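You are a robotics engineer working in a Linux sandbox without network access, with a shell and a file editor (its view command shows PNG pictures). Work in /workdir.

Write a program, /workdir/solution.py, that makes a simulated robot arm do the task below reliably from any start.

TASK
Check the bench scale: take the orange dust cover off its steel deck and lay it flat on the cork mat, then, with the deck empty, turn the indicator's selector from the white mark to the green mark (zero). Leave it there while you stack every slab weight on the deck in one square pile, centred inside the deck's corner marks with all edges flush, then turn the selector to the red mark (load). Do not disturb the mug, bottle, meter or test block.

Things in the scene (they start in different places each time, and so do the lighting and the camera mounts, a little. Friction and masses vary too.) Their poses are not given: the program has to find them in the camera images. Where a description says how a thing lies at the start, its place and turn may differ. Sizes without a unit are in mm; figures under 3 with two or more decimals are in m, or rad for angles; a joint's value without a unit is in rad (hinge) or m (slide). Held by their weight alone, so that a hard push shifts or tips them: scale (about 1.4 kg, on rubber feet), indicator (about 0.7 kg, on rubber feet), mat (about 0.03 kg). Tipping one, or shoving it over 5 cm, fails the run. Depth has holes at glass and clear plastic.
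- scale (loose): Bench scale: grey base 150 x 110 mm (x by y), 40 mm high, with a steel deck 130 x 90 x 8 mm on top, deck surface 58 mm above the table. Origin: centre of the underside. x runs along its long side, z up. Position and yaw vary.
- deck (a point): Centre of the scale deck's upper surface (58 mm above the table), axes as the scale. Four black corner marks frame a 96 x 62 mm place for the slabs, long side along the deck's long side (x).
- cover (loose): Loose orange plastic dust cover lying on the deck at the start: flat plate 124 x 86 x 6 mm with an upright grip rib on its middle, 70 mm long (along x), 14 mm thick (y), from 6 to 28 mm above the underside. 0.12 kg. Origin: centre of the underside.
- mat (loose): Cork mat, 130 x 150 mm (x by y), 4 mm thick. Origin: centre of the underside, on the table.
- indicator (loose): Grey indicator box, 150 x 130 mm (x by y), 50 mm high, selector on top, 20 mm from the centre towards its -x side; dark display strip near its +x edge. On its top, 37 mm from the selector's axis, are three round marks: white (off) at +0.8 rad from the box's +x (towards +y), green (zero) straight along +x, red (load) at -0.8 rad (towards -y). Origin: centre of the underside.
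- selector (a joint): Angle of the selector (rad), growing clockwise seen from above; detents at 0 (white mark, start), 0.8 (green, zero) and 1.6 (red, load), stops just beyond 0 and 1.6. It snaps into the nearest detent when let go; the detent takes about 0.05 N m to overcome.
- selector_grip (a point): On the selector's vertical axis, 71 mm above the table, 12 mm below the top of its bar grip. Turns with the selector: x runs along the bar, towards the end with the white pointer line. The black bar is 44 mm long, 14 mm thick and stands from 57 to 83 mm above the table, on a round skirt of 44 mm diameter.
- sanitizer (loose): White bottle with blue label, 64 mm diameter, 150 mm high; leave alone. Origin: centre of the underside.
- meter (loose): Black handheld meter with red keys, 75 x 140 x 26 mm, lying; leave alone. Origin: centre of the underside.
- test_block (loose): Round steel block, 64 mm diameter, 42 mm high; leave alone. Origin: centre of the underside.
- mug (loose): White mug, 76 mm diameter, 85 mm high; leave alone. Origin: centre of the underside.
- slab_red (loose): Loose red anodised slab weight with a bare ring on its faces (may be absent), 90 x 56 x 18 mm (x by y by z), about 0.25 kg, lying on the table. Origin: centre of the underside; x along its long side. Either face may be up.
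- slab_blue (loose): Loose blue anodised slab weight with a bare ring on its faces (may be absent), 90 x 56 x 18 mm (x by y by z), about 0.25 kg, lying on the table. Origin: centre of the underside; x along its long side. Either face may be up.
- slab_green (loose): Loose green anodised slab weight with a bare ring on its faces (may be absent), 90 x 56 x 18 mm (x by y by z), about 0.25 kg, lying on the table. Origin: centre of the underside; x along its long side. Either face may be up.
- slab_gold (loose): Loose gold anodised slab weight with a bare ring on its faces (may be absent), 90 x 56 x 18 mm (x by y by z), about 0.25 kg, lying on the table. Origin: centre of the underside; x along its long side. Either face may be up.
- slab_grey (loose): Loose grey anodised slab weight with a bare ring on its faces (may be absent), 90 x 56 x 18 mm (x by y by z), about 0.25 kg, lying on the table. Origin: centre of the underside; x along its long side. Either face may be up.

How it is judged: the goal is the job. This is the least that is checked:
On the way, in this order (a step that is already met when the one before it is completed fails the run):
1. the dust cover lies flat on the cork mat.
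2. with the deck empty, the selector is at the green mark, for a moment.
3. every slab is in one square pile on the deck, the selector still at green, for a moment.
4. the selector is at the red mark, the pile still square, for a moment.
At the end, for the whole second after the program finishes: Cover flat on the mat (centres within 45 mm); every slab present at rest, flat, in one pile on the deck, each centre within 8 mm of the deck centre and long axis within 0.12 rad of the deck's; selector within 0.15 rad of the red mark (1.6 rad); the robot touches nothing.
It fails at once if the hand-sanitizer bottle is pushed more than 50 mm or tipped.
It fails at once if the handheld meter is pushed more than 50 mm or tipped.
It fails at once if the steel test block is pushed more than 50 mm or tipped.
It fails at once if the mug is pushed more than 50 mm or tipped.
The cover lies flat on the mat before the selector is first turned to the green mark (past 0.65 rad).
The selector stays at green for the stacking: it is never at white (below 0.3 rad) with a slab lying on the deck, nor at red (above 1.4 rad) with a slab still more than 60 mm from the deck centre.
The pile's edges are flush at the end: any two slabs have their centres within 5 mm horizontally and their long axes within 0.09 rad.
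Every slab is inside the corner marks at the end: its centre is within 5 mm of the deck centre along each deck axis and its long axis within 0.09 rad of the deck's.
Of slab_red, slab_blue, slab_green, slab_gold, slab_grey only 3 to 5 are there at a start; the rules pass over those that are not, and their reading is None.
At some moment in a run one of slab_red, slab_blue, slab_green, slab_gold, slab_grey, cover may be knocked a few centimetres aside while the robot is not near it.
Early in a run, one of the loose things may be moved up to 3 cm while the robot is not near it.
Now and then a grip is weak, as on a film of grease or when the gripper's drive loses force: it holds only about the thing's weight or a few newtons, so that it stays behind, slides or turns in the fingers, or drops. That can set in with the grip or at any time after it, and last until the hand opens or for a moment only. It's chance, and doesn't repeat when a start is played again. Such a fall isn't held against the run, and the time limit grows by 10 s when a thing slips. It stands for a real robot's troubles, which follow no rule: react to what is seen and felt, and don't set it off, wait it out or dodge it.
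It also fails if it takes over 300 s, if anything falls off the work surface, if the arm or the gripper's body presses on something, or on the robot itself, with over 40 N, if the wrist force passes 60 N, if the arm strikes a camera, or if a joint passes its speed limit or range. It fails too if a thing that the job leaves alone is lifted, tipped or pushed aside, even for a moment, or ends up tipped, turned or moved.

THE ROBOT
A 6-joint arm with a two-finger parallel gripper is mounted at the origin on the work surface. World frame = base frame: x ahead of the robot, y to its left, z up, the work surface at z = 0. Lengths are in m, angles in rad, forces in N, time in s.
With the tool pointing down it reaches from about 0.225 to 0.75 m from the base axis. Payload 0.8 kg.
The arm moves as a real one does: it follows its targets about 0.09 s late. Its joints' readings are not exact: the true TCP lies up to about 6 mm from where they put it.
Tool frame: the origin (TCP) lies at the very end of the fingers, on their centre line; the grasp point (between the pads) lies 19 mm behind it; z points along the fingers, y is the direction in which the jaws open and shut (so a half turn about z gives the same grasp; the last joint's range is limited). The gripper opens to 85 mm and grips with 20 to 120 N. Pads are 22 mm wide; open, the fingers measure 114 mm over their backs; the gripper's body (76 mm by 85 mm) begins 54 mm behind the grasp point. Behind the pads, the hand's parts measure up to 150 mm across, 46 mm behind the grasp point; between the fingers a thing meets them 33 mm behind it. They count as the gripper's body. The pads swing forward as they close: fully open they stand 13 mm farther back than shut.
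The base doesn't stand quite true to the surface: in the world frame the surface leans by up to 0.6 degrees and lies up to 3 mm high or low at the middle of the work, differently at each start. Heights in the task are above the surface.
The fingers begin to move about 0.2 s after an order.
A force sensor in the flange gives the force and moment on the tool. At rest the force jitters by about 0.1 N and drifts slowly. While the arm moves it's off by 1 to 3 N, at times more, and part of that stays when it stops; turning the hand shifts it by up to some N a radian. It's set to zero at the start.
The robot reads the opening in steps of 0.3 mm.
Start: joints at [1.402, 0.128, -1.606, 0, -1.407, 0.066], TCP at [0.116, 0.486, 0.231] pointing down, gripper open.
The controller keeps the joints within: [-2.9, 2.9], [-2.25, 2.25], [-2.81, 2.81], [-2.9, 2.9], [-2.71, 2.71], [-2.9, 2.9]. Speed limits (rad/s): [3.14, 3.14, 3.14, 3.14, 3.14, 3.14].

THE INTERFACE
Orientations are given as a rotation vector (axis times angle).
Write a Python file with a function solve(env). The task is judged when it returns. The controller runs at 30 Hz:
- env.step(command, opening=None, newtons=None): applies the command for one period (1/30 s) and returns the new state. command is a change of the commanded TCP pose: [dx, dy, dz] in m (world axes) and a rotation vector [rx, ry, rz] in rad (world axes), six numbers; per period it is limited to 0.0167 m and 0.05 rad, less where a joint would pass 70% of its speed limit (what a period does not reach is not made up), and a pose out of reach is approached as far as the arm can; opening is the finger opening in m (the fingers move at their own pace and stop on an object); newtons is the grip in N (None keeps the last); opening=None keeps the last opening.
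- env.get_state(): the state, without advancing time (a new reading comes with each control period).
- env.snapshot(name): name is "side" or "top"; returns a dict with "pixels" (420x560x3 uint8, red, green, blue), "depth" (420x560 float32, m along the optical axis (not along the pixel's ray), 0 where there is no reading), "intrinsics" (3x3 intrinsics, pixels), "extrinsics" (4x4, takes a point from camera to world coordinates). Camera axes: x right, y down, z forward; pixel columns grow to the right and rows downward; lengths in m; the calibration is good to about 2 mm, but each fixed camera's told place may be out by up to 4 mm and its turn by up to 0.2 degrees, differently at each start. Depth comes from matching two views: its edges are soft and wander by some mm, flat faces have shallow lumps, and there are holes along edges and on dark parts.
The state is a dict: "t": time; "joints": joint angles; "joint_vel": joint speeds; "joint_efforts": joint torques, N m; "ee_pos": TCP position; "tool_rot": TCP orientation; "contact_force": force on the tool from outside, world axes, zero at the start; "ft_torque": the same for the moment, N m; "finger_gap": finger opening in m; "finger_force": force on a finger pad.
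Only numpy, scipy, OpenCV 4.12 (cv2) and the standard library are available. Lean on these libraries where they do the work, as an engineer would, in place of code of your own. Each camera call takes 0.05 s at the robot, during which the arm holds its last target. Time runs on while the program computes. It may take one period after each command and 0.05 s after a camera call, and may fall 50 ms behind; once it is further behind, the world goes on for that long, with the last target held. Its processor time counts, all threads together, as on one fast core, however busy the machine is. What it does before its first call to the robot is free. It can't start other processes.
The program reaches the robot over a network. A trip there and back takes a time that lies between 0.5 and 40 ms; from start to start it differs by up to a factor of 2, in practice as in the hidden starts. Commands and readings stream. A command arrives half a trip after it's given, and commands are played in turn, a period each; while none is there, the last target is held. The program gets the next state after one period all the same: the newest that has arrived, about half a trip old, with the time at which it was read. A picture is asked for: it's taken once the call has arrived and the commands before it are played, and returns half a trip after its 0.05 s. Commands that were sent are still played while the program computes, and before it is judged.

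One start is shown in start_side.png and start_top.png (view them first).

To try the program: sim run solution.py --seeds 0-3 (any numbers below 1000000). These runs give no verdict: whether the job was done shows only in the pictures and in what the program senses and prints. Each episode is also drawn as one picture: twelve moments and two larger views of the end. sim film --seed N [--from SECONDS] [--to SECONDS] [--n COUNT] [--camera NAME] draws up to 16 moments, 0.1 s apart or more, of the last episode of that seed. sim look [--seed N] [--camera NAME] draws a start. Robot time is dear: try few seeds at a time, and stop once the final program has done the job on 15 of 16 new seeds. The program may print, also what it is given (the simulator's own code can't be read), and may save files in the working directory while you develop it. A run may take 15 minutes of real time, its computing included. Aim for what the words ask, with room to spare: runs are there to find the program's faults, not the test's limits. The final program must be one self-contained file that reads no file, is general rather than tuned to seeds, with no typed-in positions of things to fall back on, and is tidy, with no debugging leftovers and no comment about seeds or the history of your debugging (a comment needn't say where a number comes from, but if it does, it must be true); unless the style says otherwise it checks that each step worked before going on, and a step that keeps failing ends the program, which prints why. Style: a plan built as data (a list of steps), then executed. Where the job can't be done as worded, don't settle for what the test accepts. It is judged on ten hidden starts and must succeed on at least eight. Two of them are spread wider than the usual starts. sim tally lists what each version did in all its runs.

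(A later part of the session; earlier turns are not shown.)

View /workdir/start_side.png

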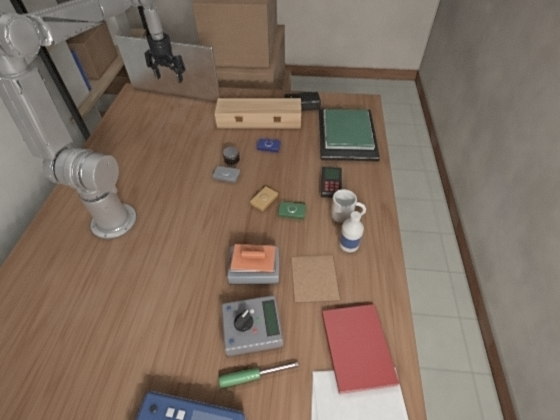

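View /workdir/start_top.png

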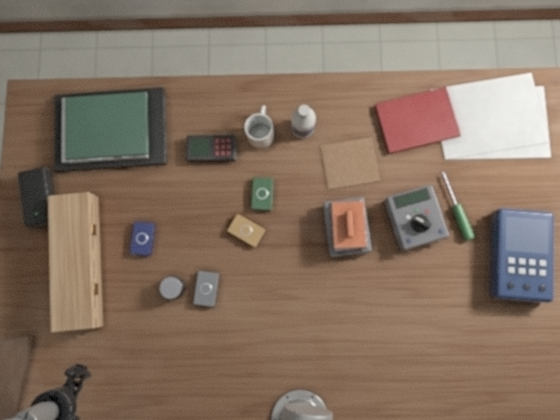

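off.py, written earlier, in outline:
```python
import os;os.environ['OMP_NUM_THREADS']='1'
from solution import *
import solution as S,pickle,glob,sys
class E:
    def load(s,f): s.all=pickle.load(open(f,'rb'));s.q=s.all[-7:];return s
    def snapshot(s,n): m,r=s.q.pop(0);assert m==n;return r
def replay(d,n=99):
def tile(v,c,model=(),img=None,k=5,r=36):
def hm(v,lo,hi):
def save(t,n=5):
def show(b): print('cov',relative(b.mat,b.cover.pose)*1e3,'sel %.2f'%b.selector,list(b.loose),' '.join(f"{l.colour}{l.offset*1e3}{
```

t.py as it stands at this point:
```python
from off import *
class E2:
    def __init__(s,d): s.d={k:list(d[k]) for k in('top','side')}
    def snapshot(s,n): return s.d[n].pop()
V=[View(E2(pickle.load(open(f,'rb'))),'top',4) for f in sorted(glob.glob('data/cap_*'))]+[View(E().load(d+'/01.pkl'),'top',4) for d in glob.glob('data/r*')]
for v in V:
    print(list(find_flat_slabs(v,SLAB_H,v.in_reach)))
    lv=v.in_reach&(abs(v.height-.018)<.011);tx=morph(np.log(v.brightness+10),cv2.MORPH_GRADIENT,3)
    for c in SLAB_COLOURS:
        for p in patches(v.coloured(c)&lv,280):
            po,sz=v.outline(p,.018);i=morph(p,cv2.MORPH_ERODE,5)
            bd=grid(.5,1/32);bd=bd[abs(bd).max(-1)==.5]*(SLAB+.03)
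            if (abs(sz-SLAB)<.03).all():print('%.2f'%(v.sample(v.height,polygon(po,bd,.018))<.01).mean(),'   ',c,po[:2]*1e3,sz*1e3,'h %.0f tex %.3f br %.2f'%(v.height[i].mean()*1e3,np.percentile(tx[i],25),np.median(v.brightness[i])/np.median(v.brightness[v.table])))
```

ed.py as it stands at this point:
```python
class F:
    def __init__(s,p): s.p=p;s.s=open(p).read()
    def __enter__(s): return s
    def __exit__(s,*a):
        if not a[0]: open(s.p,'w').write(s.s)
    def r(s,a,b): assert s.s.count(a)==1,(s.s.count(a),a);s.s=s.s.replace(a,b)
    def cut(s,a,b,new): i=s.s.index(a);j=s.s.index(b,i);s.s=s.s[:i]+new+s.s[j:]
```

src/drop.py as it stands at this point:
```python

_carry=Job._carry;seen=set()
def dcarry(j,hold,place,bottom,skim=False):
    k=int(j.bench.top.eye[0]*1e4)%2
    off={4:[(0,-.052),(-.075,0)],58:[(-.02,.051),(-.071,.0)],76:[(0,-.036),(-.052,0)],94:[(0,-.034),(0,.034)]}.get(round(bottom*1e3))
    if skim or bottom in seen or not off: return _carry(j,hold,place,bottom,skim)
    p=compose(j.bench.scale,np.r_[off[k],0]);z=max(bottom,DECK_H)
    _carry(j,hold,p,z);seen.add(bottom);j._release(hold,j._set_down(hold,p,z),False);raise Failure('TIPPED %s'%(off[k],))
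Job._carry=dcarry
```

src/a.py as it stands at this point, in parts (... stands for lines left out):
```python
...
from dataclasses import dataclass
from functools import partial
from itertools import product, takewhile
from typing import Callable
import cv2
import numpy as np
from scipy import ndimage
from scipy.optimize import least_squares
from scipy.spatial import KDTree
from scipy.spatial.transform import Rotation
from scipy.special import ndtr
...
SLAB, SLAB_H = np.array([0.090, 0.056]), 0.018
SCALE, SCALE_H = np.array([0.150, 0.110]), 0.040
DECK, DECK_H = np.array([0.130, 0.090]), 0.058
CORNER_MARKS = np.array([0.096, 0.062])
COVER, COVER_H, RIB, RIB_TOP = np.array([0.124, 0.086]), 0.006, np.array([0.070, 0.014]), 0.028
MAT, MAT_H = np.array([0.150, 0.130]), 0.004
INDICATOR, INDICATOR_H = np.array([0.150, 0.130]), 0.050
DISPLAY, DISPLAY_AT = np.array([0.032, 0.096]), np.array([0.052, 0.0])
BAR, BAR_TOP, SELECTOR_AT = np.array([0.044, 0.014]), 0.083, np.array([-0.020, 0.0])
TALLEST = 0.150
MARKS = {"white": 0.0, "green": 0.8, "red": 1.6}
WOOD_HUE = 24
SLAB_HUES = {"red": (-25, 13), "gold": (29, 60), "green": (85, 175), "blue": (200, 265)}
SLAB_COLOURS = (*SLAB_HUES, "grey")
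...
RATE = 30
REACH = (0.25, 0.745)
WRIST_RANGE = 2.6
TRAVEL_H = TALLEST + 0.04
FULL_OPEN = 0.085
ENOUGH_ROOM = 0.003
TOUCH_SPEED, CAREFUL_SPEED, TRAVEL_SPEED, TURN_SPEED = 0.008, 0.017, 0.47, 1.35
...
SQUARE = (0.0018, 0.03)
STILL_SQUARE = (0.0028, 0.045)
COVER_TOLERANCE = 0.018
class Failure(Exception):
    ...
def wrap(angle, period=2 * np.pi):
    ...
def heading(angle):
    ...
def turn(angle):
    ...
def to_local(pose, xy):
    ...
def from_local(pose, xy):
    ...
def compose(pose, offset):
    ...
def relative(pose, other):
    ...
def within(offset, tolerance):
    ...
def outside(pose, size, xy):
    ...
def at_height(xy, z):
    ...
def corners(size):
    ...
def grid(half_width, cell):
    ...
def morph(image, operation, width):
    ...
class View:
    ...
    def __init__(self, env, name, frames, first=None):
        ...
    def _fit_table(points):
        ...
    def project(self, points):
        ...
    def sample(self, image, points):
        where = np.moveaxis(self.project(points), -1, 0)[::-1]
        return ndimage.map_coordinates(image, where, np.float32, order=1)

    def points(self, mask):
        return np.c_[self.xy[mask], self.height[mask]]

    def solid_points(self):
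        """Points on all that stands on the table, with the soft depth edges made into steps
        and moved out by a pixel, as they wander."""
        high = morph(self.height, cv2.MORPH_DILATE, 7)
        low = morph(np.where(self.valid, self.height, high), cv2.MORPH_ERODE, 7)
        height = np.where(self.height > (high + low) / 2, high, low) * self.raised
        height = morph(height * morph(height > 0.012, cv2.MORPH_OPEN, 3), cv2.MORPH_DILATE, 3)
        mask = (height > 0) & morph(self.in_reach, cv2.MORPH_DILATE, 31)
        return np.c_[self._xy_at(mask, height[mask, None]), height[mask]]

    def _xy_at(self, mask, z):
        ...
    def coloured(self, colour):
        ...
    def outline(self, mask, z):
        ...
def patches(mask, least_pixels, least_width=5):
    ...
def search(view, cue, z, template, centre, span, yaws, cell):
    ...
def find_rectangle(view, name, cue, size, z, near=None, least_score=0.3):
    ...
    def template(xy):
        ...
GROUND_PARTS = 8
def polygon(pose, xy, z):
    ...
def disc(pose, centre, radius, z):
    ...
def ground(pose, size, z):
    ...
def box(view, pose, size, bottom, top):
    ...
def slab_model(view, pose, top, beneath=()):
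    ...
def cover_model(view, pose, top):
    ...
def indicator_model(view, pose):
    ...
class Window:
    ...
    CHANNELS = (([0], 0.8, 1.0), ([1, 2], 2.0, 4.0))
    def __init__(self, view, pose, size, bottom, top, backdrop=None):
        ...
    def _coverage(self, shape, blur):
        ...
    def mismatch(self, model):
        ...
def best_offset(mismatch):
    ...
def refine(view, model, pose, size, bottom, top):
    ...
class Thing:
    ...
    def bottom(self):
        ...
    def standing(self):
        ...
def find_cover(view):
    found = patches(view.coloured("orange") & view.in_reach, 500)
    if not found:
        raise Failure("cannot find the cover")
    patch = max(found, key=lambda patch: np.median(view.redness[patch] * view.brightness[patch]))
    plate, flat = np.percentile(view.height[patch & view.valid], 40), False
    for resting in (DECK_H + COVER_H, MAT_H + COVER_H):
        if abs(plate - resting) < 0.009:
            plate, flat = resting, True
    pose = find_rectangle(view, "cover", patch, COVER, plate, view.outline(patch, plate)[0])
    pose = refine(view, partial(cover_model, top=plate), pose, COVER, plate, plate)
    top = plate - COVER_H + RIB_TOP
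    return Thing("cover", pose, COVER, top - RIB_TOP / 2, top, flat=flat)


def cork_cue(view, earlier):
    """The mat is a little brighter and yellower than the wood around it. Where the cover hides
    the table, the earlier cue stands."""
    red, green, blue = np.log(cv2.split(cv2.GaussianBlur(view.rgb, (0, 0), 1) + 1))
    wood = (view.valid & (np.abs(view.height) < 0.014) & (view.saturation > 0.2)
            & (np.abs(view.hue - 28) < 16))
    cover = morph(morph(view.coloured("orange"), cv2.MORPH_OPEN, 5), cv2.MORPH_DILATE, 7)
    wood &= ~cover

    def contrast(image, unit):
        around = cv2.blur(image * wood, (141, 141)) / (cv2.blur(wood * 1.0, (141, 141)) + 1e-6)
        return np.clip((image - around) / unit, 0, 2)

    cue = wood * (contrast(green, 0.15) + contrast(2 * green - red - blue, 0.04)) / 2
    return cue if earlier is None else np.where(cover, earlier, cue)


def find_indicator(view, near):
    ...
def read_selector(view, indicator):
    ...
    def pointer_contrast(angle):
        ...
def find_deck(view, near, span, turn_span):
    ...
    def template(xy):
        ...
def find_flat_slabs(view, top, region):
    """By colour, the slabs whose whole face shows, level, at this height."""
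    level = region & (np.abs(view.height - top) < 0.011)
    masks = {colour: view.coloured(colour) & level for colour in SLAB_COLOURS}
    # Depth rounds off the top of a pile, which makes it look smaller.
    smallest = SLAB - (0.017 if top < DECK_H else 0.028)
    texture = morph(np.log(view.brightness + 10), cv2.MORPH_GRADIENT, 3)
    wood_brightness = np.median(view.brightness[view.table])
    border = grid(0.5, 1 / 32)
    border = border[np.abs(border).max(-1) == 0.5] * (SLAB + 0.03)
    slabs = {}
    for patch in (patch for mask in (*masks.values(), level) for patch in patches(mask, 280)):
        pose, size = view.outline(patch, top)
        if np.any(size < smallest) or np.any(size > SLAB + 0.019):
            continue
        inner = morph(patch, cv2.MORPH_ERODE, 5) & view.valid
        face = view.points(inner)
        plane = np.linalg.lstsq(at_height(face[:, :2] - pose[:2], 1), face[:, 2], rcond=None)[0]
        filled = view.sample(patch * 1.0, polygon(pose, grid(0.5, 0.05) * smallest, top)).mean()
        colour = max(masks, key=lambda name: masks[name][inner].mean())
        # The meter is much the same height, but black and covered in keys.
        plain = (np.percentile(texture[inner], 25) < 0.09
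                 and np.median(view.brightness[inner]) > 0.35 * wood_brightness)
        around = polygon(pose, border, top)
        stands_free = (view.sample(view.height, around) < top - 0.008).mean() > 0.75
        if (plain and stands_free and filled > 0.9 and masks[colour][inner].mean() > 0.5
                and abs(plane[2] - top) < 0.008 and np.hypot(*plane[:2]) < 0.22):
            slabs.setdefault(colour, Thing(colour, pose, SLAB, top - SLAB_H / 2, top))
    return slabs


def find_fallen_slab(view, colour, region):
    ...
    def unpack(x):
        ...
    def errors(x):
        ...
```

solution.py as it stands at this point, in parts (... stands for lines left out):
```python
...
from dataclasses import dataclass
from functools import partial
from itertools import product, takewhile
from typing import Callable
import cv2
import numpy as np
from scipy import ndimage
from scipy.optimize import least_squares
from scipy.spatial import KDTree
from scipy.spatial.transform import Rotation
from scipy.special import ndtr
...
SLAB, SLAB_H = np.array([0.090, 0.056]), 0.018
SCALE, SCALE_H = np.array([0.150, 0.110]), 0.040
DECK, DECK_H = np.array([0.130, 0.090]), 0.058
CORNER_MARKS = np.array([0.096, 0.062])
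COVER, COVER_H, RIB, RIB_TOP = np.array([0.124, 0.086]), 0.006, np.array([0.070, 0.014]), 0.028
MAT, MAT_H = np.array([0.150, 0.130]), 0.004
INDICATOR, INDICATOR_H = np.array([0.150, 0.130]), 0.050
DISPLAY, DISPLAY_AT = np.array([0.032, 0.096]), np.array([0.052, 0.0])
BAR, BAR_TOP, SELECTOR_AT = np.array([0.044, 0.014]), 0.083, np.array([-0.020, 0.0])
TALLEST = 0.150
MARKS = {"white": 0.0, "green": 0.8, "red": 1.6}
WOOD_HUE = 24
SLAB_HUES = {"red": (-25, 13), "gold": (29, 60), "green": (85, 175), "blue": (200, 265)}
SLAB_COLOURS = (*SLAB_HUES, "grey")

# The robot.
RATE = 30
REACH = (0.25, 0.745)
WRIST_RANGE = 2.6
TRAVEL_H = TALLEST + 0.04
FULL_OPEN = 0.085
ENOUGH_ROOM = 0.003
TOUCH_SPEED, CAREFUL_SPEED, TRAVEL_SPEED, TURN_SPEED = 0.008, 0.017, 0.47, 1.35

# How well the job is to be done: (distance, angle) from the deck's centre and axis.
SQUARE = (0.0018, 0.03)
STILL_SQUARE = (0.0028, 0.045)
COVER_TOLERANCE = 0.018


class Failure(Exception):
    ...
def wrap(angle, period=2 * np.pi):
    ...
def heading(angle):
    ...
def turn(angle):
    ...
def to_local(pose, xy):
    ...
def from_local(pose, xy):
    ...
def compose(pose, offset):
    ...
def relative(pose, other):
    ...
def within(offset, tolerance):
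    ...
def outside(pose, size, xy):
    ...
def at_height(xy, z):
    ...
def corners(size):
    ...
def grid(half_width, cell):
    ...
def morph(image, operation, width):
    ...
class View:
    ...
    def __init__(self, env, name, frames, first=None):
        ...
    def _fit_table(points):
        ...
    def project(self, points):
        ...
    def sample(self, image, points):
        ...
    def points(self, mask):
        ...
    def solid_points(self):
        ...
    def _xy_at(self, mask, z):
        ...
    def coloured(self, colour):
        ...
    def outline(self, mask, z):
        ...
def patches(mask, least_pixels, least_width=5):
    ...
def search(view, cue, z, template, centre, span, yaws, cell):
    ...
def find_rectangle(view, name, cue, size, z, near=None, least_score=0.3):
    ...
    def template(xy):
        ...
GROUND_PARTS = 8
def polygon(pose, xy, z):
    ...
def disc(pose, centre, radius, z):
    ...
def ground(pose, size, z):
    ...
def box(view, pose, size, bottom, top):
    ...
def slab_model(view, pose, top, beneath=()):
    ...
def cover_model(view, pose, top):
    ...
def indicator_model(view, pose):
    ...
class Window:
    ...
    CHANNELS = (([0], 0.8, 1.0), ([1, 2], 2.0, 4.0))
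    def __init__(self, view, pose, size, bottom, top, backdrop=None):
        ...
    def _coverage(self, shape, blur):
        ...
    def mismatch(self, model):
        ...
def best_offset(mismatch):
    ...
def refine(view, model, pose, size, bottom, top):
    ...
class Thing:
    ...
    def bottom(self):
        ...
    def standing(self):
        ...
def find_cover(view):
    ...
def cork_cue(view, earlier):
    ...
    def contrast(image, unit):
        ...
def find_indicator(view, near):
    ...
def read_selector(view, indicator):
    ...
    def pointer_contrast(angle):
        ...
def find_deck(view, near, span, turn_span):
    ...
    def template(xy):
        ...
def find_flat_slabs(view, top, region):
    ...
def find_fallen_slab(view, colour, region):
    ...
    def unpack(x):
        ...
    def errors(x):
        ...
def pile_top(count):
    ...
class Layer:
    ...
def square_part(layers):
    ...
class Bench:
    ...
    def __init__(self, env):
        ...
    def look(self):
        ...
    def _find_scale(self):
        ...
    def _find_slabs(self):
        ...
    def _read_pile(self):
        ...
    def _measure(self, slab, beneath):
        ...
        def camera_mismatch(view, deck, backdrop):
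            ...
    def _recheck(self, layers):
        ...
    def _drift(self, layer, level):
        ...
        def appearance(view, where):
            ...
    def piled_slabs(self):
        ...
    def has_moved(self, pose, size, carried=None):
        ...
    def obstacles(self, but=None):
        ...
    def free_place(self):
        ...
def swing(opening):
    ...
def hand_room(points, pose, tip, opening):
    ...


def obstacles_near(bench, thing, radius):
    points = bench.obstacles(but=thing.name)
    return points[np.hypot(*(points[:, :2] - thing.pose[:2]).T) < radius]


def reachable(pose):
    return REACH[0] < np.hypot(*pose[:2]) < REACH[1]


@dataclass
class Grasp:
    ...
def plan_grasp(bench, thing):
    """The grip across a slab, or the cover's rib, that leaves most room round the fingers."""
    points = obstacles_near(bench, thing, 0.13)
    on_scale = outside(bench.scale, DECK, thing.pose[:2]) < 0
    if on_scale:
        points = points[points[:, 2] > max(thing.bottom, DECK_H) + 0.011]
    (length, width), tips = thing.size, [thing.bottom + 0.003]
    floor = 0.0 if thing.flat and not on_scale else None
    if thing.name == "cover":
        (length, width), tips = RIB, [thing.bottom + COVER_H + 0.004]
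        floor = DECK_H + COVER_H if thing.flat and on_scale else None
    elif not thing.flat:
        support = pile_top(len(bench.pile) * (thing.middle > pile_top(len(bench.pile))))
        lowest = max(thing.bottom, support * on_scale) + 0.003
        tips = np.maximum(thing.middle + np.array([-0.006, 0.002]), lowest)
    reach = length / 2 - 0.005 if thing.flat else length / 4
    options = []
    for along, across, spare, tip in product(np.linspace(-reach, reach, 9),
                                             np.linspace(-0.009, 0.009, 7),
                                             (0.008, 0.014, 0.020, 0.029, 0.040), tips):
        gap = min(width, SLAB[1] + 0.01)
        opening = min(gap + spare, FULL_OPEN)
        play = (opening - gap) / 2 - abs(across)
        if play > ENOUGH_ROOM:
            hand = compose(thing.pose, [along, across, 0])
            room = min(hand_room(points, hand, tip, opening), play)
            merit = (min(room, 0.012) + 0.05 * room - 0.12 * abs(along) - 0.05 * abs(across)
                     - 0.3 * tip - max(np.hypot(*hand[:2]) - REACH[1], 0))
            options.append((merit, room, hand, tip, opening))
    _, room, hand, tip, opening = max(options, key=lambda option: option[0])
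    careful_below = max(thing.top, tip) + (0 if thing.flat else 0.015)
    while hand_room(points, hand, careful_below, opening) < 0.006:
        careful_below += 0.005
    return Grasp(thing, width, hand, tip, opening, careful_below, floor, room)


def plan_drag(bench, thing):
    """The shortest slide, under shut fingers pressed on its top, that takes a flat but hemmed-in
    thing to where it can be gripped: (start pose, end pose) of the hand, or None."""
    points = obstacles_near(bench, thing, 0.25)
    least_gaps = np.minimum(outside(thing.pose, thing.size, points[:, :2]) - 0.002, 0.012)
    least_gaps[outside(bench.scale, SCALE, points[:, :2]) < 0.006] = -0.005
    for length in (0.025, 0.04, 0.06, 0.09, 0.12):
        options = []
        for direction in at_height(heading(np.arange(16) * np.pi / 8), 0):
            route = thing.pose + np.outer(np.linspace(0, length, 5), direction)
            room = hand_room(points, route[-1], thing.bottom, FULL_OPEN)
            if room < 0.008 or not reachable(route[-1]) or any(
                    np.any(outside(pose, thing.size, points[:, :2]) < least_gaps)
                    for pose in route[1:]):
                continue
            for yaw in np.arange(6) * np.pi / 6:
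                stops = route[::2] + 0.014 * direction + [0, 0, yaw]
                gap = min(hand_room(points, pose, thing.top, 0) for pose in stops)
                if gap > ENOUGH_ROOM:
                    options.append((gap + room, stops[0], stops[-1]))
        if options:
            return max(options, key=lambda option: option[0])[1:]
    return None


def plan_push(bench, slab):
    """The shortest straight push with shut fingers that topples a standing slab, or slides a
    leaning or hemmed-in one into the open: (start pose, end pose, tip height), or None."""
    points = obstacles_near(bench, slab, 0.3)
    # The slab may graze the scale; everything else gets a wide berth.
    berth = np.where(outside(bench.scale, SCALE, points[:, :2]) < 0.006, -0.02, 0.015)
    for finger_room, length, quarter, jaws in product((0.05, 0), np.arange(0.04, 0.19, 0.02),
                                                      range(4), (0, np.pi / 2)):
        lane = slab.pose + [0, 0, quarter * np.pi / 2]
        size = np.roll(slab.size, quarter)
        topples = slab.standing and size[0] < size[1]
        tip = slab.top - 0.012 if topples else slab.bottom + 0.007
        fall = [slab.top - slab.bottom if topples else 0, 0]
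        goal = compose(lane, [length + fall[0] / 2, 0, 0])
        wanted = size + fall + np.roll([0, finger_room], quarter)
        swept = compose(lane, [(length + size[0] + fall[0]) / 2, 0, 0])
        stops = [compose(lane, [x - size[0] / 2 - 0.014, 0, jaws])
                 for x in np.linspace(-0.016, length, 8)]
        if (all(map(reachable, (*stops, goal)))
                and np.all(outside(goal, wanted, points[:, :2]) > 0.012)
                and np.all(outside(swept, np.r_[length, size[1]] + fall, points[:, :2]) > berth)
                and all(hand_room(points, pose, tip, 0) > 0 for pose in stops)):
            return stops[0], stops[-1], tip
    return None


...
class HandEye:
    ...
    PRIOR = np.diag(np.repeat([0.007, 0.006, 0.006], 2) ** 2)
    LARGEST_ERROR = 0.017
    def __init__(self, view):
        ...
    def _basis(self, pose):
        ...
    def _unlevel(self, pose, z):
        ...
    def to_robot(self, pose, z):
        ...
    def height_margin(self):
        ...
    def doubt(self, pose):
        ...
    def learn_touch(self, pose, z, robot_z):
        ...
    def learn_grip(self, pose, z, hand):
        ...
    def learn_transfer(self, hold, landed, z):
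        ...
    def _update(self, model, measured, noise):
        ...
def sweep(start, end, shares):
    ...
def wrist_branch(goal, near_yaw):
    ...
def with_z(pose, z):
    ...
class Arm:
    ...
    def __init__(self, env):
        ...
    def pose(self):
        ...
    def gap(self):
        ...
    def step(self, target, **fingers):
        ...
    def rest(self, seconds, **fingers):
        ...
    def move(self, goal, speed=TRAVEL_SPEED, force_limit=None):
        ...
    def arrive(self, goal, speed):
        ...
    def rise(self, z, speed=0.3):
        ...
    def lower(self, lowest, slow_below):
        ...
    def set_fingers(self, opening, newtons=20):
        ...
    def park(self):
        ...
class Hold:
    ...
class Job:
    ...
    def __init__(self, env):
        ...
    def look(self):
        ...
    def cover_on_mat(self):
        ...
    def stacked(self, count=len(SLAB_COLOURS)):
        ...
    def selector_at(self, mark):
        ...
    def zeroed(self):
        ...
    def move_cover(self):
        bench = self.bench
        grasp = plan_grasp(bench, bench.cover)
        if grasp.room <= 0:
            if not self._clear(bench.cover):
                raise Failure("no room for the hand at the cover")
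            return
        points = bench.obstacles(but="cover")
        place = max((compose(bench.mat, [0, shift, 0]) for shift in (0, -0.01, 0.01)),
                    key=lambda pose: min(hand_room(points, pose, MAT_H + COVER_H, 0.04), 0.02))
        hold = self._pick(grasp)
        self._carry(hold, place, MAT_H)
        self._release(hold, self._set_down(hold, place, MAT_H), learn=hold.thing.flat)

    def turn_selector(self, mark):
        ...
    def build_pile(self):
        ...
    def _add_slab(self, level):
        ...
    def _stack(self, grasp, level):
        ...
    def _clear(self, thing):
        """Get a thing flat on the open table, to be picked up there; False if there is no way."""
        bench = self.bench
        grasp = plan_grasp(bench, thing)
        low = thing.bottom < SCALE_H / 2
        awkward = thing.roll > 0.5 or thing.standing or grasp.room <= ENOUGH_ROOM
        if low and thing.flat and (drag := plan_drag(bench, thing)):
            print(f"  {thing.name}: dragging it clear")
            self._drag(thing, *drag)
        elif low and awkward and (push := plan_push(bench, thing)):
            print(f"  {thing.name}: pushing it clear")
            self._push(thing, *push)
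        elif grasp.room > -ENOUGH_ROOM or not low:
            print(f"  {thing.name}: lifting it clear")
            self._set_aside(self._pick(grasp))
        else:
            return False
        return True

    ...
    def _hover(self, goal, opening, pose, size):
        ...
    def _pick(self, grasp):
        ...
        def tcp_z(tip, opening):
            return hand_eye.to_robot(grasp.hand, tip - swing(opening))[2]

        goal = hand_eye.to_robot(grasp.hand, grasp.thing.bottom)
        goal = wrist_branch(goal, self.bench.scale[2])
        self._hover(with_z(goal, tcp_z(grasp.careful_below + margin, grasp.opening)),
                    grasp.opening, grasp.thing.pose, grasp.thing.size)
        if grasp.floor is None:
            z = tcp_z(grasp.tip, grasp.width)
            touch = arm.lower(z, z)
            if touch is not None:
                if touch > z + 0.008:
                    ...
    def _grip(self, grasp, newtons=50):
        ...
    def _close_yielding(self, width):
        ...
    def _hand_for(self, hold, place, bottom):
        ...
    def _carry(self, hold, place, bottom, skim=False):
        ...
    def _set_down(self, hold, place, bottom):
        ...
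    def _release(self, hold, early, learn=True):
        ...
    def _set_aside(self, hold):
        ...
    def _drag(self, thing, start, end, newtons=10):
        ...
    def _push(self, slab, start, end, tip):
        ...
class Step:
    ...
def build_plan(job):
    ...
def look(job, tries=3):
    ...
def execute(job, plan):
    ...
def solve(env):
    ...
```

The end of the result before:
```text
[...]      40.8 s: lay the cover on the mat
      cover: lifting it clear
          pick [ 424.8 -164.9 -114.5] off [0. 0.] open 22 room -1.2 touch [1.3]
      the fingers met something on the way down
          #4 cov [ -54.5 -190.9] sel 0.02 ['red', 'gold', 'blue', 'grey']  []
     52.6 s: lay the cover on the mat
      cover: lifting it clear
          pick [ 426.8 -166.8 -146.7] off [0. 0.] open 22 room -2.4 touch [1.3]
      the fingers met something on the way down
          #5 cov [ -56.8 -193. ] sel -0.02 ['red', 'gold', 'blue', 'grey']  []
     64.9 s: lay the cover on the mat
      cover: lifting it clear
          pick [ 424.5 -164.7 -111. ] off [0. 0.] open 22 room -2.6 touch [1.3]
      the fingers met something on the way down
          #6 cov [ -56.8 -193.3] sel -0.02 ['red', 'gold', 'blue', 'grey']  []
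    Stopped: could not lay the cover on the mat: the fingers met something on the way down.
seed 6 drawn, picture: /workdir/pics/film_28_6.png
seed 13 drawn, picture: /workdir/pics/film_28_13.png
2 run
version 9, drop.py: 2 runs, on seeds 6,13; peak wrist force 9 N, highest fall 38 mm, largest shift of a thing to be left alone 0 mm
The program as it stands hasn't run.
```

```bash
cd /workdir; cat > t.py <<'E'
from off import *
t=[]
for d,I in(('data/r3451529',(1,)),('data/r3506715',(1,))):
  for i,b in enumerate(replay(d,2)):
    if i in I:
        s=b.cover;print(s);t+=[tile(b.top,[*s.pose[:2],0],r=61,k=3)[2:367,2:367],tile(b.side,[*s.pose[:2],0.03])]
for i,b in enumerate(replay('data/r3506715',16)):
    if i in(10,12,13,14):
        s=b.loose['grey'];t+=[tile(b.top,[*s.pose[:2],0],r=61,k=3)[2:367,2:367],plan_tile(b,s)]
save(t,4)
E
python3 t.py
```

View /workdir/pics/o.png

```text
Thing(name='cover', pose=array([ 0.4, -0.2, -0.2]), size=array([0.1, 0.1]), middle=np.float64(0.042428240263850475), top=np.float64(0.056428240263850474), roll=0.0, flat=False)
Thing(name='cover', pose=array([ 0.5, -0.1, -0.1]), size=array([0.1, 0.1]), middle=np.float64(0.03055727920862418), top=np.float64(0.04455727920862418), roll=0.0, flat=False)
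grey [ 533.1 -103.4   81.1] room -0.008759999999999997 [-0. -6.  0.] 0.076
grey [ 544.9 -109.5   -6.6] room -0.00657223594854231 [0. 0. 0.] 0.064
grey [ 582.2 -109.    -9.7] room -0.008232508515828268 [-0. -3.  0.] 0.07
grey [ 546.  -108.7  -11.1] room -0.006999999999999999 [0. 0. 0.] 0.064
```

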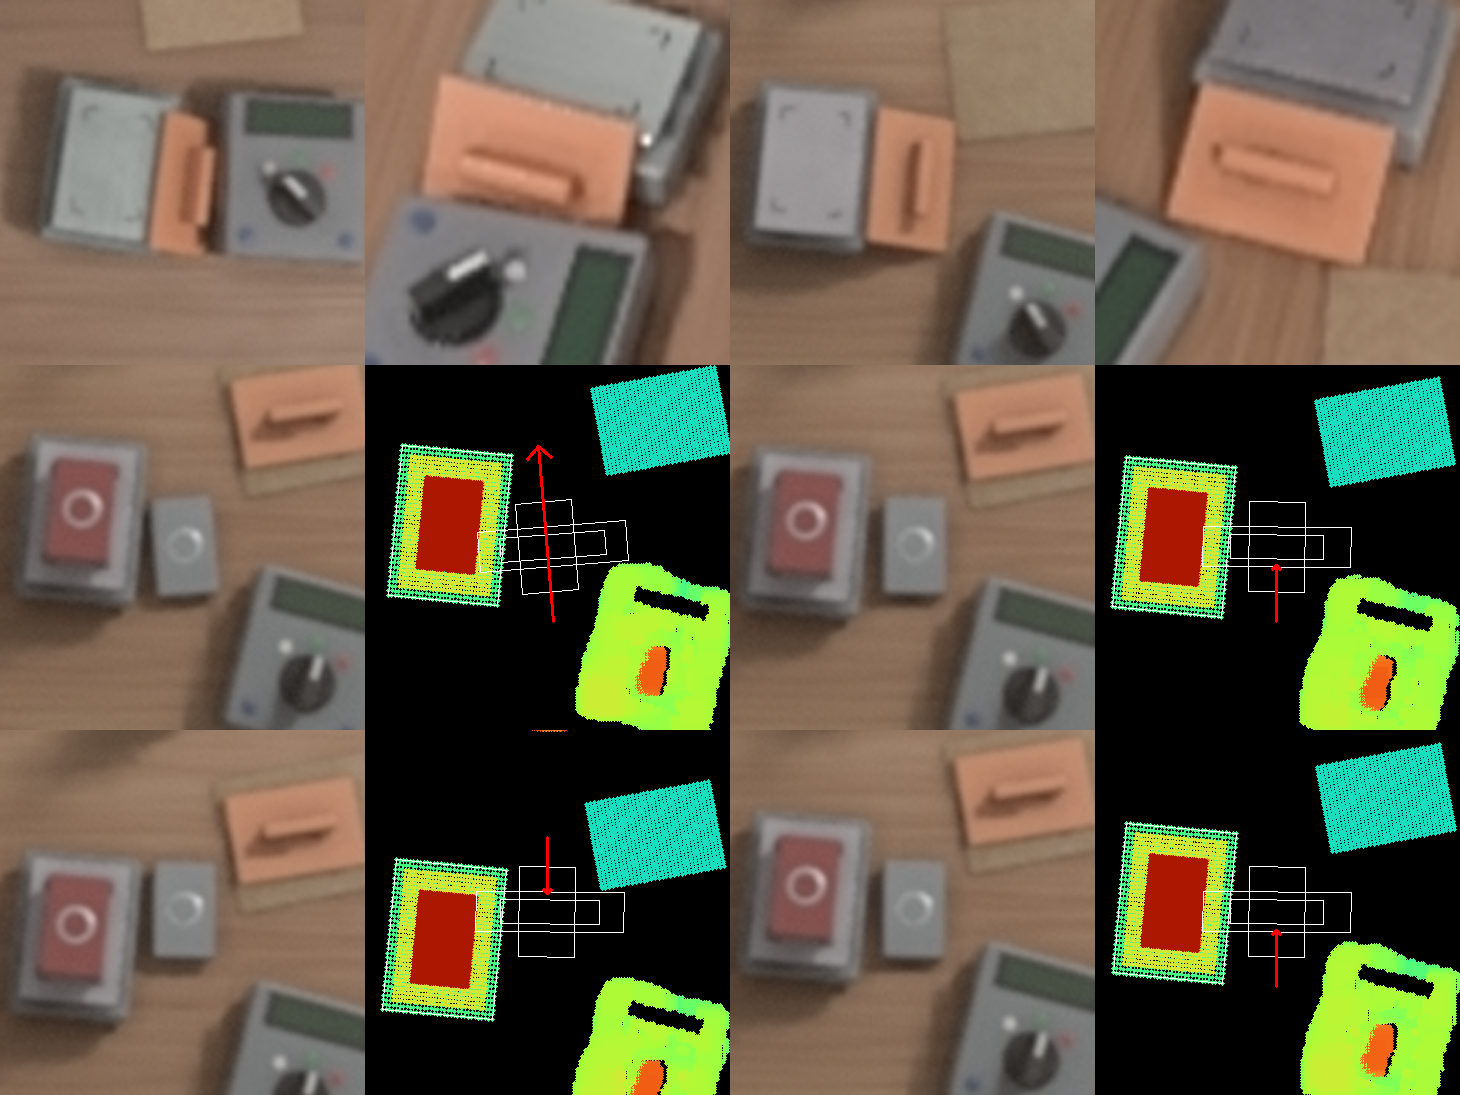

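```bash
cd /workdir; python3 - <<'E'
from ed import F
with F('src/a.py') as f:
    f.cut("    plate, flat = np.percentile","def cork_cue",'''    pose, size = view.outline(patch, np.median(view.height[patch]))
    plane = view.plane(morph(patch, cv2.MORPH_ERODE, 5), pose)
    height = np.percentile(view.height[patch & view.valid], 40)
    for bottom in (DECK_H, MAT_H):
        plate = bottom + COVER_H
        if abs(height - plate) < 0.009 and np.hypot(*plane[:2]) < 0.25:
            pose = find_rectangle(view, "cover", patch, COVER, plate, pose)
            pose = refine(view, partial(cover_model, top=plate), pose, COVER, plate, plate)
            return Thing("cover", pose, COVER, bottom + RIB_TOP / 2, bottom + RIB_TOP)
    # It leans on something, so its rib lies downhill of its centre.
    slopes = plane[:2] @ turn(pose[2])
    rise = max(np.abs(slopes) @ size / 2, RIB_TOP - COVER_H)
    pose = compose(pose, np.r_[-0.014 * np.sin(np.arctan(slopes)), 0])
    return Thing("cover", pose, size, plane[2], plane[2] + rise, abs(np.arctan(slopes[1])), False)


''')
    f.r("    def solid_points",'''    def plane(self, mask, pose):
        """The slopes of a patch along x and y, and its height at the pose."""
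        points = self.points(mask & self.valid)
        return np.linalg.lstsq(at_height(points[:, :2] - pose[:2], 1), points[:, 2], rcond=None)[0]

    def solid_points''')
    f.cut("        face = view.points(inner)","        filled =","        plane = view.plane(inner, pose)\n")
with F('src/b.py') as f:
    f.r("RIB, [thing.bottom + COVER_H + 0.004]","RIB, [(thing.bottom + COVER_H if thing.flat else thing.middle) + 0.004]")
    f.r("        (length, width), tips = RIB, [(thing","        length, width = RIB\n        tips = [(thing")
    f.r("if touch > z + 0.008:","if touch > z + (0.008 if grasp.thing.flat else 0.014):")
    f.r("        if grasp.room <= 0:","        if grasp.room <= 0 or bench.cover.roll > 0.7:")
    f.r("def reachable(",'''def on_instruments(bench, points):
    """Which points belong to the scale or the indicator; a sliding thing may graze those."""
    return ((outside(bench.scale, SCALE, points[:, :2]) < 0.006)
            | (outside(bench.indicator, INDICATOR, points[:, :2]) < 0.012))


def can_grip(points, pose):
    """Whether there would be room to grip a slab lying on the table at this pose."""
    return any(hand_room(points, compose(pose, [along, 0, 0]), 0, 0.072) > 0.009
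               for along in (0, -0.025, 0.025))


def reachable(''')
    f.r("least_gaps[outside(bench.scale, SCALE, points[:, :2]) < 0.006] = -0.005","least_gaps[on_instruments(bench, points)] = min(least_gaps.min(initial=0), -0.002)")
    f.r("""            room = hand_room(points, route[-1], thing.bottom, FULL_OPEN)
            if room < 0.008 or not reachable(route[-1]) or any(""","""            if not (can_grip(points, route[-1]) and reachable(route[-1])) or any(""")
    f.r("(gap + room, stops[0]","(gap, stops[0]")
    f.r("""    # The slab may graze the scale; everything else gets a wide berth.
    berth = np.where(outside(bench.scale, SCALE, points[:, :2]) < 0.006, -0.02, 0.015)
    for finger_room, length, quarter, jaws in product((0.05, 0), np.arange(0.04, 0.19, 0.02),
                                                      range(4), (0, np.pi / 2)):
""","""    berth = np.where(on_instruments(bench, points), -0.02, 0.015)
    for must_grip, length, quarter, jaws in product((True, slab.flat), np.arange(0.04, 0.21, 0.02),
                                                    range(4), (0, np.pi / 2)):
""")
    f.r("        wanted = size + fall + np.roll([0, finger_room], quarter)\n","")
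    f.r("                and np.all(outside(goal, wanted,","                and (not must_grip or can_grip(points, np.r_[goal[:2], slab.pose[2]]))\n                and np.all(outside(goal, size + fall,")
    # the mat is an obstacle to anything that slides
    f.r('''def on_instruments''','''def sliding_obstacles(bench, thing):
    """What a thing could run into as it slides: for a slab, the mat's edge too."""
    points = obstacles_near(bench, thing, 0.32)
    mat = polygon(bench.mat, grid(0.5, 1 / 16).reshape(-1, 2) * MAT, -0.02)
    on_mat = outside(thing.pose, thing.size, mat[:, :2]).min() < 0
    return points if on_mat else np.vstack([points, mat])


def on_instruments''')
    f.r(''': for a slab, the mat's edge too."""''','''. The mat counts, unless the thing is on it;
    its points are put below the table so that they do not hinder the hand."""''')
    f.r("obstacles_near(bench, thing, 0.25)","sliding_obstacles(bench, thing)");f.r("obstacles_near(bench, slab, 0.3)","sliding_obstacles(bench, slab)")
E
sh mk; cat > t.py <<'E'
from off import *
import time
A=lambda p:None if p is None else [x*1e3 for x in p]
for d in('data/r3451529','data/r3506715'):
  for b in replay(d,3):
    s=b.cover;g=plan_grasp(b,s);print(s.flat,s.pose*1e3,s.size*1e3,s.middle,s.top,s.roll,g.room,g.opening,s.flat or A(plan_push(b,s)))
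for i,b in enumerate(replay('data/r3506715',16)):
    print(b.cover.flat,end=' ')
    if i in(10,12,13,14):
        s=b.loose['grey'];t=time.process_time();print(s.pose*1e3,A(plan_drag(b,s)),A(plan_push(b,s)),time.process_time()-t)
E
python3 t.py
```

```text
True [ 436.   -93.1 -181.7] [124.  86.] 0.07200000000000001 0.08600000000000001 0.0 0.02 0.054 True
False [ 420.6 -175.3 -139.6] [134.2  55.9] 0.038218289083346714 0.06231750351007267 0.6335814677233673 0.002398506288686552 0.022 [array([ 516.8, -188.8, 4572.8]), array([ 342.5, -164.4, 4572.8]), np.float64(21.11907465662076)]
False [ 419.2 -175.1 -146.1] [132.7  55.8] 0.038471434709712135 0.06181323943274859 0.6398559617814324 0.002648353775952014 0.022 None
True [551.1  -4.  -25.4] [124.  86.] 0.07200000000000001 0.08600000000000001 0.0 0.02 0.054 True
False [ 531.3 -109.  -111.9] [137.3  73.7] 0.026140551130299013 0.04814055113029901 0.37397537887737087 0.013037889112799003 0.043000000000000003 [array([ 433.3,  -98. , -111.9]), array([ 548.6, -110.9, -111.9]), np.float64(11.140551130299013)]
True [ 543.2 -104.3  -83.3] [124.  86.] 0.018000000000000002 0.032 0.0 0.005500000000000003 0.043000000000000003 True
True False True True True True True True True True True [ 533.1 -103.4   81.1] None None 0.6886315289999985
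True True [ 544.9 -109.5   -6.6] None None 0.6355316890000005
True [ 582.2 -109.    -9.7] None None 0.6146716920000017
True [ 546.  -108.7  -11.1] None None 0.6320227050000007
True
```

```bash
cd /workdir; python3 - <<'E'
from ed import F
with F('src/b.py') as f:
    f.r("cover.roll > 0.7","cover.roll > STEEP");f.r("thing.roll > 0.5","thing.roll > STEEP")
    f.r("* MAT, -0.02)","* (MAT - 0.04), -0.02)")
    f.r("The mat counts, unless the thing is on it;\n    its points are put below the table so that they do not hinder the hand.","Unless it lies on the mat, that counts but\n    for its rim; the mat's points are put below the table so that they do not hinder the hand.")
    f.r("0, 0.072) > 0.009\n               for along in (0, -0.025, 0.025)","0, 0.070) > 0.007\n               for along in (0, -0.03, 0.03)")
    f.r("0.09, 0.12):","0.09, 0.12, 0.16, 0.2):")
    f.r("heading(np.arange(16) * np.pi / 8), 0):\n            route = thing.pose + np.outer(np.linspace(0, length, 5)","heading(thing.pose[2] + np.arange(32) * np.pi / 16), 0):\n            route = thing.pose + np.outer(np.linspace(0, length, 7)")
with F('src/a.py') as f: f.r("ENOUGH_ROOM = 0.003\n","ENOUGH_ROOM = 0.003\nSTEEP = 0.5     # sideways lean beyond which a thing is better pushed than gripped\n")
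E
sh mk; python3 t.py | tail -5; awk 'length>100' solution.py; sim run drop.py --seeds 13,14 | sed 's/ e \[.*//'; sim tally | tail -2
```

```text
True False True True True True True True True True True [ 533.1 -103.4   81.1] [array([ 519.2, -101.8, 1651.9]), array([ 320.5,  -78.8, 1651.9])] None 1.2108528420000013
True True [ 544.9 -109.5   -6.6] [array([ 531.2, -106.7, 1040.6]), array([ 335.3,  -66.4, 1040.6])] None 1.108795151999999
True [ 582.2 -109.    -9.7] None None 1.0472587560000015
True [ 546.  -108.7  -11.1] [array([ 532.3, -105.8, 1559.7]), array([ 336.6,  -64.6, 1559.7])] None 1.1170868889999994
True seed 13: ran (287.38 s, 37.66 s of it while the program computed)
  peaks (forces smoothed over 0.04 s; joint_speed as a share of its limit): {'wrist_N': 12.62, 'joint_speed': 0.4}
  printed:
    data/r3451529
          #0 cov [-127.1 -175.3] sel -0.02 ['red', 'gold', 'blue', 'grey']  []
      0.1 s: lay the cover on the mat
          pick [ 436.   -93.1 -181.7] off [0. 0.] open 54 room 20.0 touch [1.3]
      TIPPED (0, -0.052)
          #1 cov [ -47.5 -199.4] sel 0.02 ['red', 'gold', 'blue', 'grey']  []
     17.1 s: lay the cover on the mat
      cover: pushing it clear
          #2 cov [ -79.6 -322.6] sel -0.02 ['red', 'gold', 'blue', 'grey']  []
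     39.9 s: lay the cover on the mat
          pick [ 293.4 -153.2  111.5] off [0. 0.] open 54 room 20.0 touch [1.3]
          #3 cov [0.  5.1] sel -0.02 ['red', 'gold', 'blue', 'grey']  []
     61.3 s: turn the selector to green
          #4 cov [0.1 5.1] sel 0.86 ['red', 'gold', 'blue', 'grey']  []
     78.9 s: stack slab 1
          pick [664.4 322.9 492.8] off [0. 0.] open 85 room 14.5 touch [0.1]
      TIPPED (-0.02, 0.051)
          #5 cov [0.  5.1] sel 0.86 ['red', 'gold', 'blue', 'grey']  []
     99.3 s: stack slab 1
          pick [ 576.3  396.2 1579.7] off [0. 0.] open 85 room 14.5 touch [0.5]
      it slipped out of the fingers
          #6 cov [0.  5.1] sel 0.86 ['red', 'gold', 'blue', 'grey']  []
    115.3 s: stack slab 1
          pick [ 577.9  390.  1405.2] off [0. 0.] open 85 room 14.5 touch [0.5]
          #7 cov [0.  5.1] sel 0.86 ['red', 'gold', 'grey'] blue[ 1.   0.7 -0.8] []
    137.9 s: stack slab 2
          pick [693.7 -21.8 619.3] off [0. 0.] open 85 room 14.5 touch [-0.1]
      TIPPED (0, -0.036)
          #8 cov [0.1 5.1] sel 0.86 ['red', 'gold'] blue[ 1.   0.6 -0.9] [('grey', array([ 414.2, -172.3, -117.9]), array([90., 40.]), 20, 49, 65)]
    158.3 s: stack slab 2
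          pick [ 414.3  434.3 1474. ] off [0. 0.] open 85 room 14.5 touch [1.1]
          #9 cov [-0.   5.1] sel 0.90 ['red'] blue[ 1.   0.6 -0.9] gold[-1.1  0.3 -1.3] [('grey', array([ 414.2, -167.9, -127.7]), array([90., 46.]), 27, 55, 56)]
    181.4 s: stack slab 3
          pick [ 456.7   24.4 -249.5] off [0. 9.] open 85 room 3.6 touch [0.8]
      TIPPED (0, -0.034)
          #10 cov [-0.   5.1] sel 0.90 [] blue[ 1.   0.6 -0.9] gold[-1.3  5.6 29.7]! [('grey', array([ 412.3, -171.4, -152.7]), array([90.2, 32.2]), 29, 59, 74), ('red', array([ 429.8, -147. , -230.8]), array([94.9, 46.9]), 60, 92, 54)]
    201.2 s: stack slab 2
      red: lifting it clear
          pick [ 429.8 -147.  -230.8] off [0. 0.] open 55 room -11.7 touch [0.8]
      the fingers met something on the way down
          #11 cov [-0.   5.1] sel 0.86 [] blue[ 1.   0.6 -0.9] gold[-1.2  5.6 29.8]! [('grey', array([ 412.2, -170.2, -126. ]), array([96.2, 25.5]), 35, 69, 79), ('red', array([ 430.2, -147. , -211.7]), array([95.4, 46.4]), 58, 91, 55)]
    213.3 s: stack slab 2
      red: lifting it clear
          pick [ 430.2 -147.  -211.7] off [0. 0.] open 54 room -11.9 touch [0.8]
      the fingers met something on the way down
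          #12 cov [-0.   5.1] sel 0.90 [] blue[ 1.   0.6 -0.9] gold[-1.3  5.6 29.9]! [('grey', array([ 412.1, -170.1, -127.6]), array([95.7, 25.5]), 36, 70, 80), ('red', array([ 430. , -147.5, -227.6]), array([96.5, 47.2]), 57, 91, 53)]
    225.1 s: stack slab 2
      red: lifting it clear
          pick [ 430.  -147.5 -227.6] off [0. 0.] open 55 room -13.1 touch [0.8]
      the fingers met something on the way down
          #13 cov [-0.   5.1] sel 0.90 [] blue[ 1.   0.6 -0.9] gold[-1.3  5.6 30.1]! [('grey', array([ 412.3, -170.2, -126.3]), array([96.2, 25.5]), 35, 69, 79), ('red', array([ 429.8, -147.4, -226.7]), array([94.8, 47. ]), 58, 90, 54)]
    237.0 s: stack slab 2
      red: lifting it clear
          pick [ 429.8 -147.4 -226.7] off [0. 0.] open 55 room -12.0 touch [0.8]
      the fingers met something on the way down
          #14 cov [0.  5.1] sel 0.90 [] blue[ 1.   0.6 -0.9] gold[-1.2  5.6 30.7]! [('grey', array([ 412.4, -171.4, -131.5]), array([90.1, 32.9]), 29, 58, 73), ('red', array([ 429.9, -146.9, -134.4]), array([90.8, 46.2]), 59, 88, 56)]
    248.8 s: stack slab 2
      red: lifting it clear
          pick [ 429.9 -146.9 -134.4] off [0. 0.] open 54 room -11.5 touch [0.8]
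      the fingers met something on the way down
          #15 cov [-0.   5.1] sel 0.86 [] blue[ 1.   0.6 -0.9] gold[-1.2  5.6 30.4]! [('grey', array([ 412.5, -170.5, -128. ]), array([95.8, 25.5]), 34, 67, 80), ('red', array([ 429.9, -147.1, -202.6]), array([94.9, 46.4]), 56, 89, 55)]
    260.5 s: stack slab 2
      red: lifting it clear
          pick [ 429.9 -147.1 -202.6] off [0. 0.] open 54 room -13.6 touch [0.8]
      the fingers met something on the way down
          #16 cov [0.  5.1] sel 0.90 [] blue[ 1.   0.6 -0.9] gold[-1.2  5.6 30.5]! [('grey', array([ 412.2, -170.2, -122.5]), array([96.3, 25.5]), 35, 69, 79), ('red', array([ 430.2, -147.5, -216.8]), array([96. , 46.9]), 57, 90, 54)]
    272.3 s: stack slab 2
      red: lifting it clear
          pick [ 430.2 -147.5 -216.8] off [0. 0.] open 55 room -13.1 touch [0.8]
      the fingers met something on the way down
          #17 cov [0. 5.] sel 0.90 [] blue[ 1.   0.6 -0.9] gold[-1.2  5.6 31.1]! [('grey', array([ 412.4, -171.4, -141.6]), array([90. , 32.6]), 29, 58, 74), ('red', array([ 430.2, -147.5, -215.5]), array([95.4, 47.2]), 57, 90, 54)]
    Stopped: could not stack slab 2: the fingers met something on the way down.
seed 14: stopped at 320.01 s: out of time (320.01 s, 31.79 s of it while the program computed)
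  peaks (forces smoothed over 0.04 s; joint_speed as a share of its limit): {'wrist_N': 13.76, 'joint_speed': 0.49}
  printed:
    data/r3271589
          #0 cov [213.6 124.6] sel -0.02 ['gold', 'green', 'grey']  []
      0.1 s: lay the cover on the mat
          pick [494.7 -40.1 258.2] off [0. 0.] open 54 room 20.0 touch [-0.5]
      it slipped out of the fingers
          #1 cov [221.6 127.3] sel -0.02 ['gold', 'green', 'grey']  []
     12.7 s: lay the cover on the mat
          pick [492.7 -31.9 255.4] off [0. 0.] open 54 room 20.0 touch [-0.5]
      TIPPED (0, -0.052)
          #2 cov [174.5 109.9] sel -0.02 ['gold', 'green', 'grey']  []
     28.5 s: lay the cover on the mat
          pick [505.9 -80.4 262. ] off [0. 0.] open 54 room 20.0 touch [-0.8]
          #3 cov [12.6  2.5] sel -0.02 ['gold', 'green', 'grey']  []
     49.0 s: turn the selector to green
      the bench has changed since it was checked
          #4 cov [40.5 38.1] sel -0.02 ['gold', 'green', 'grey']  []
     65.8 s: lay the cover on the mat
          pick [ 565.7 -224.1 1538.4] off [0. 0.] open 54 room 20.0 touch [-0.8]
      it slipped out of the fingers
          #5 cov [38.1 36.2] sel -0.02 ['gold', 'green', 'grey']  []
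     80.3 s: lay the cover on the mat
          pick [ 567.5 -226.6 1527.6] off [0. 0.] open 54 room 20.0 touch [-0.8]
          #6 cov [-3.1 -1.3] sel -0.02 ['gold', 'green', 'grey']  []
     98.7 s: turn the selector to green
          #7 cov [-3.1 -1.3] sel 0.74 ['gold', 'green', 'grey']  []
    116.8 s: stack slab 1
          pick [675.9 -80.7 -50.3] off [0. 0.] open 85 room 14.5 touch [-1.2]
      TIPPED (-0.02, 0.051)
          #8 cov [-3.  -1.3] sel 0.74 ['gold', 'grey']  [('green', array([435.9,  33.8, -39.5]), array([90. , 58.8]), 15, 33, 18)]
    136.2 s: stack slab 1
          pick [545.1 330.1 840.8] off [0. 0.] open 85 room 14.5 touch [-0.6]
          #9 cov [-3.  -1.2] sel 0.74 ['gold'] grey[-0.5 -2.2 -1. ]! [('green', array([436. ,  33.9, -49.5]), array([90. , 58.8]), 16, 33, 18)]
    156.0 s: stack slab 1
          pick [494.8 -44.3 248.8] off [0. 0.] open 85 room 14.5 touch [-0.6]
          #10 cov [-3.1 -1.3] sel 0.74 ['gold']  [('green', array([436.1,  33.8, -51.8]), array([90. , 58.8]), 16, 33, 17), ('grey', array([490.7, -41.6, 169. ]), array([90.3, 56.9]), 67, 78, 3)]
    169.9 s: stack slab 1
      grey: lifting it clear
          pick [490.7 -41.6 169. ] off [0. 0.] open 85 room 14.1 touch [-0.6]
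          #11 cov [-3.  -1.3] sel 0.74 ['gold', 'grey']  [('green', array([435.9,  33.8, -39.9]), array([90. , 58.8]), 16, 34, 20)]
    188.1 s: stack slab 1
          pick [317.2 -68.7 336.9] off [0. 0.] open 85 room 14.5 touch [-0.7]
          #12 cov [-3.  -1.3] sel 0.74 ['gold'] grey[-0.4  0.  -0.3] [('green', array([436. ,  33.7, -40.6]), array([90. , 58.8]), 15, 32, 16)]
    207.5 s: stack slab 2
      gold: dragging it clear
          #13 cov [-3.  -1.3] sel 0.74 ['gold', 'green'] grey[-0.3 -0.1 -1.4] []
    222.2 s: stack slab 2
          pick [ 461.6  130.7 -125.5] off [-10.   6.] open 85 room 8.5 touch [-0.7]
      TIPPED (0, -0.036)
          #14 cov [ 0.9 -0.6] sel 0.74 ['gold', 'green'] grey[-0.3 -0.1 -1.4] []
    241.1 s: stack slab 2
      green: dragging it clear
          #15 cov [ 0.9 -0.6] sel 0.74 ['gold', 'green'] grey[-0.3 -0.1 -1.4] []
    255.2 s: stack slab 2
          pick [443.6  79.5  -9.4] off [-20.   0.] open 76 room 10.0 touch [-0.6]
          #16 cov [ 0.9 -0.6] sel 0.74 ['gold'] grey[-0.3 -0.1 -1.4] green[  2.    0.9 -10.5]! []
    273.7 s: stack slab 2
          pick [496.5 -40.1 239.3] off [0. 0.] open 85 room 14.5 touch [-0.6]
          #17 cov [ 0.9 -0.6] sel 0.74 ['gold'] grey[-0.3 -0.1 -1.4] green[0.5 0.8 1.7] []
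    286.0 s: stack slab 3
      gold: dragging it clear
          #18 cov [-4.1  0.9] sel 0.74 ['gold'] grey[-0.3 -0.1 -1.4] green[0.5 0.8 1.2] []
    301.5 s: stack slab 3
          pick [ 513.2 -167.6  259.5] off [-0. -3.] open 76 room 7.0 touch [-0.9]
      TIPPED (0, -0.034)
seed 13 drawn, picture: /workdir/pics/film_30_13.png
seed 14 drawn, picture: /workdir/pics/film_30_14.png
2 run
version 10, drop.py: 2 runs, on seeds 13-14; peak wrist force 14 N, highest fall 52 mm, largest shift of a thing to be left alone 0 mm
The program as it stands hasn't run.
```

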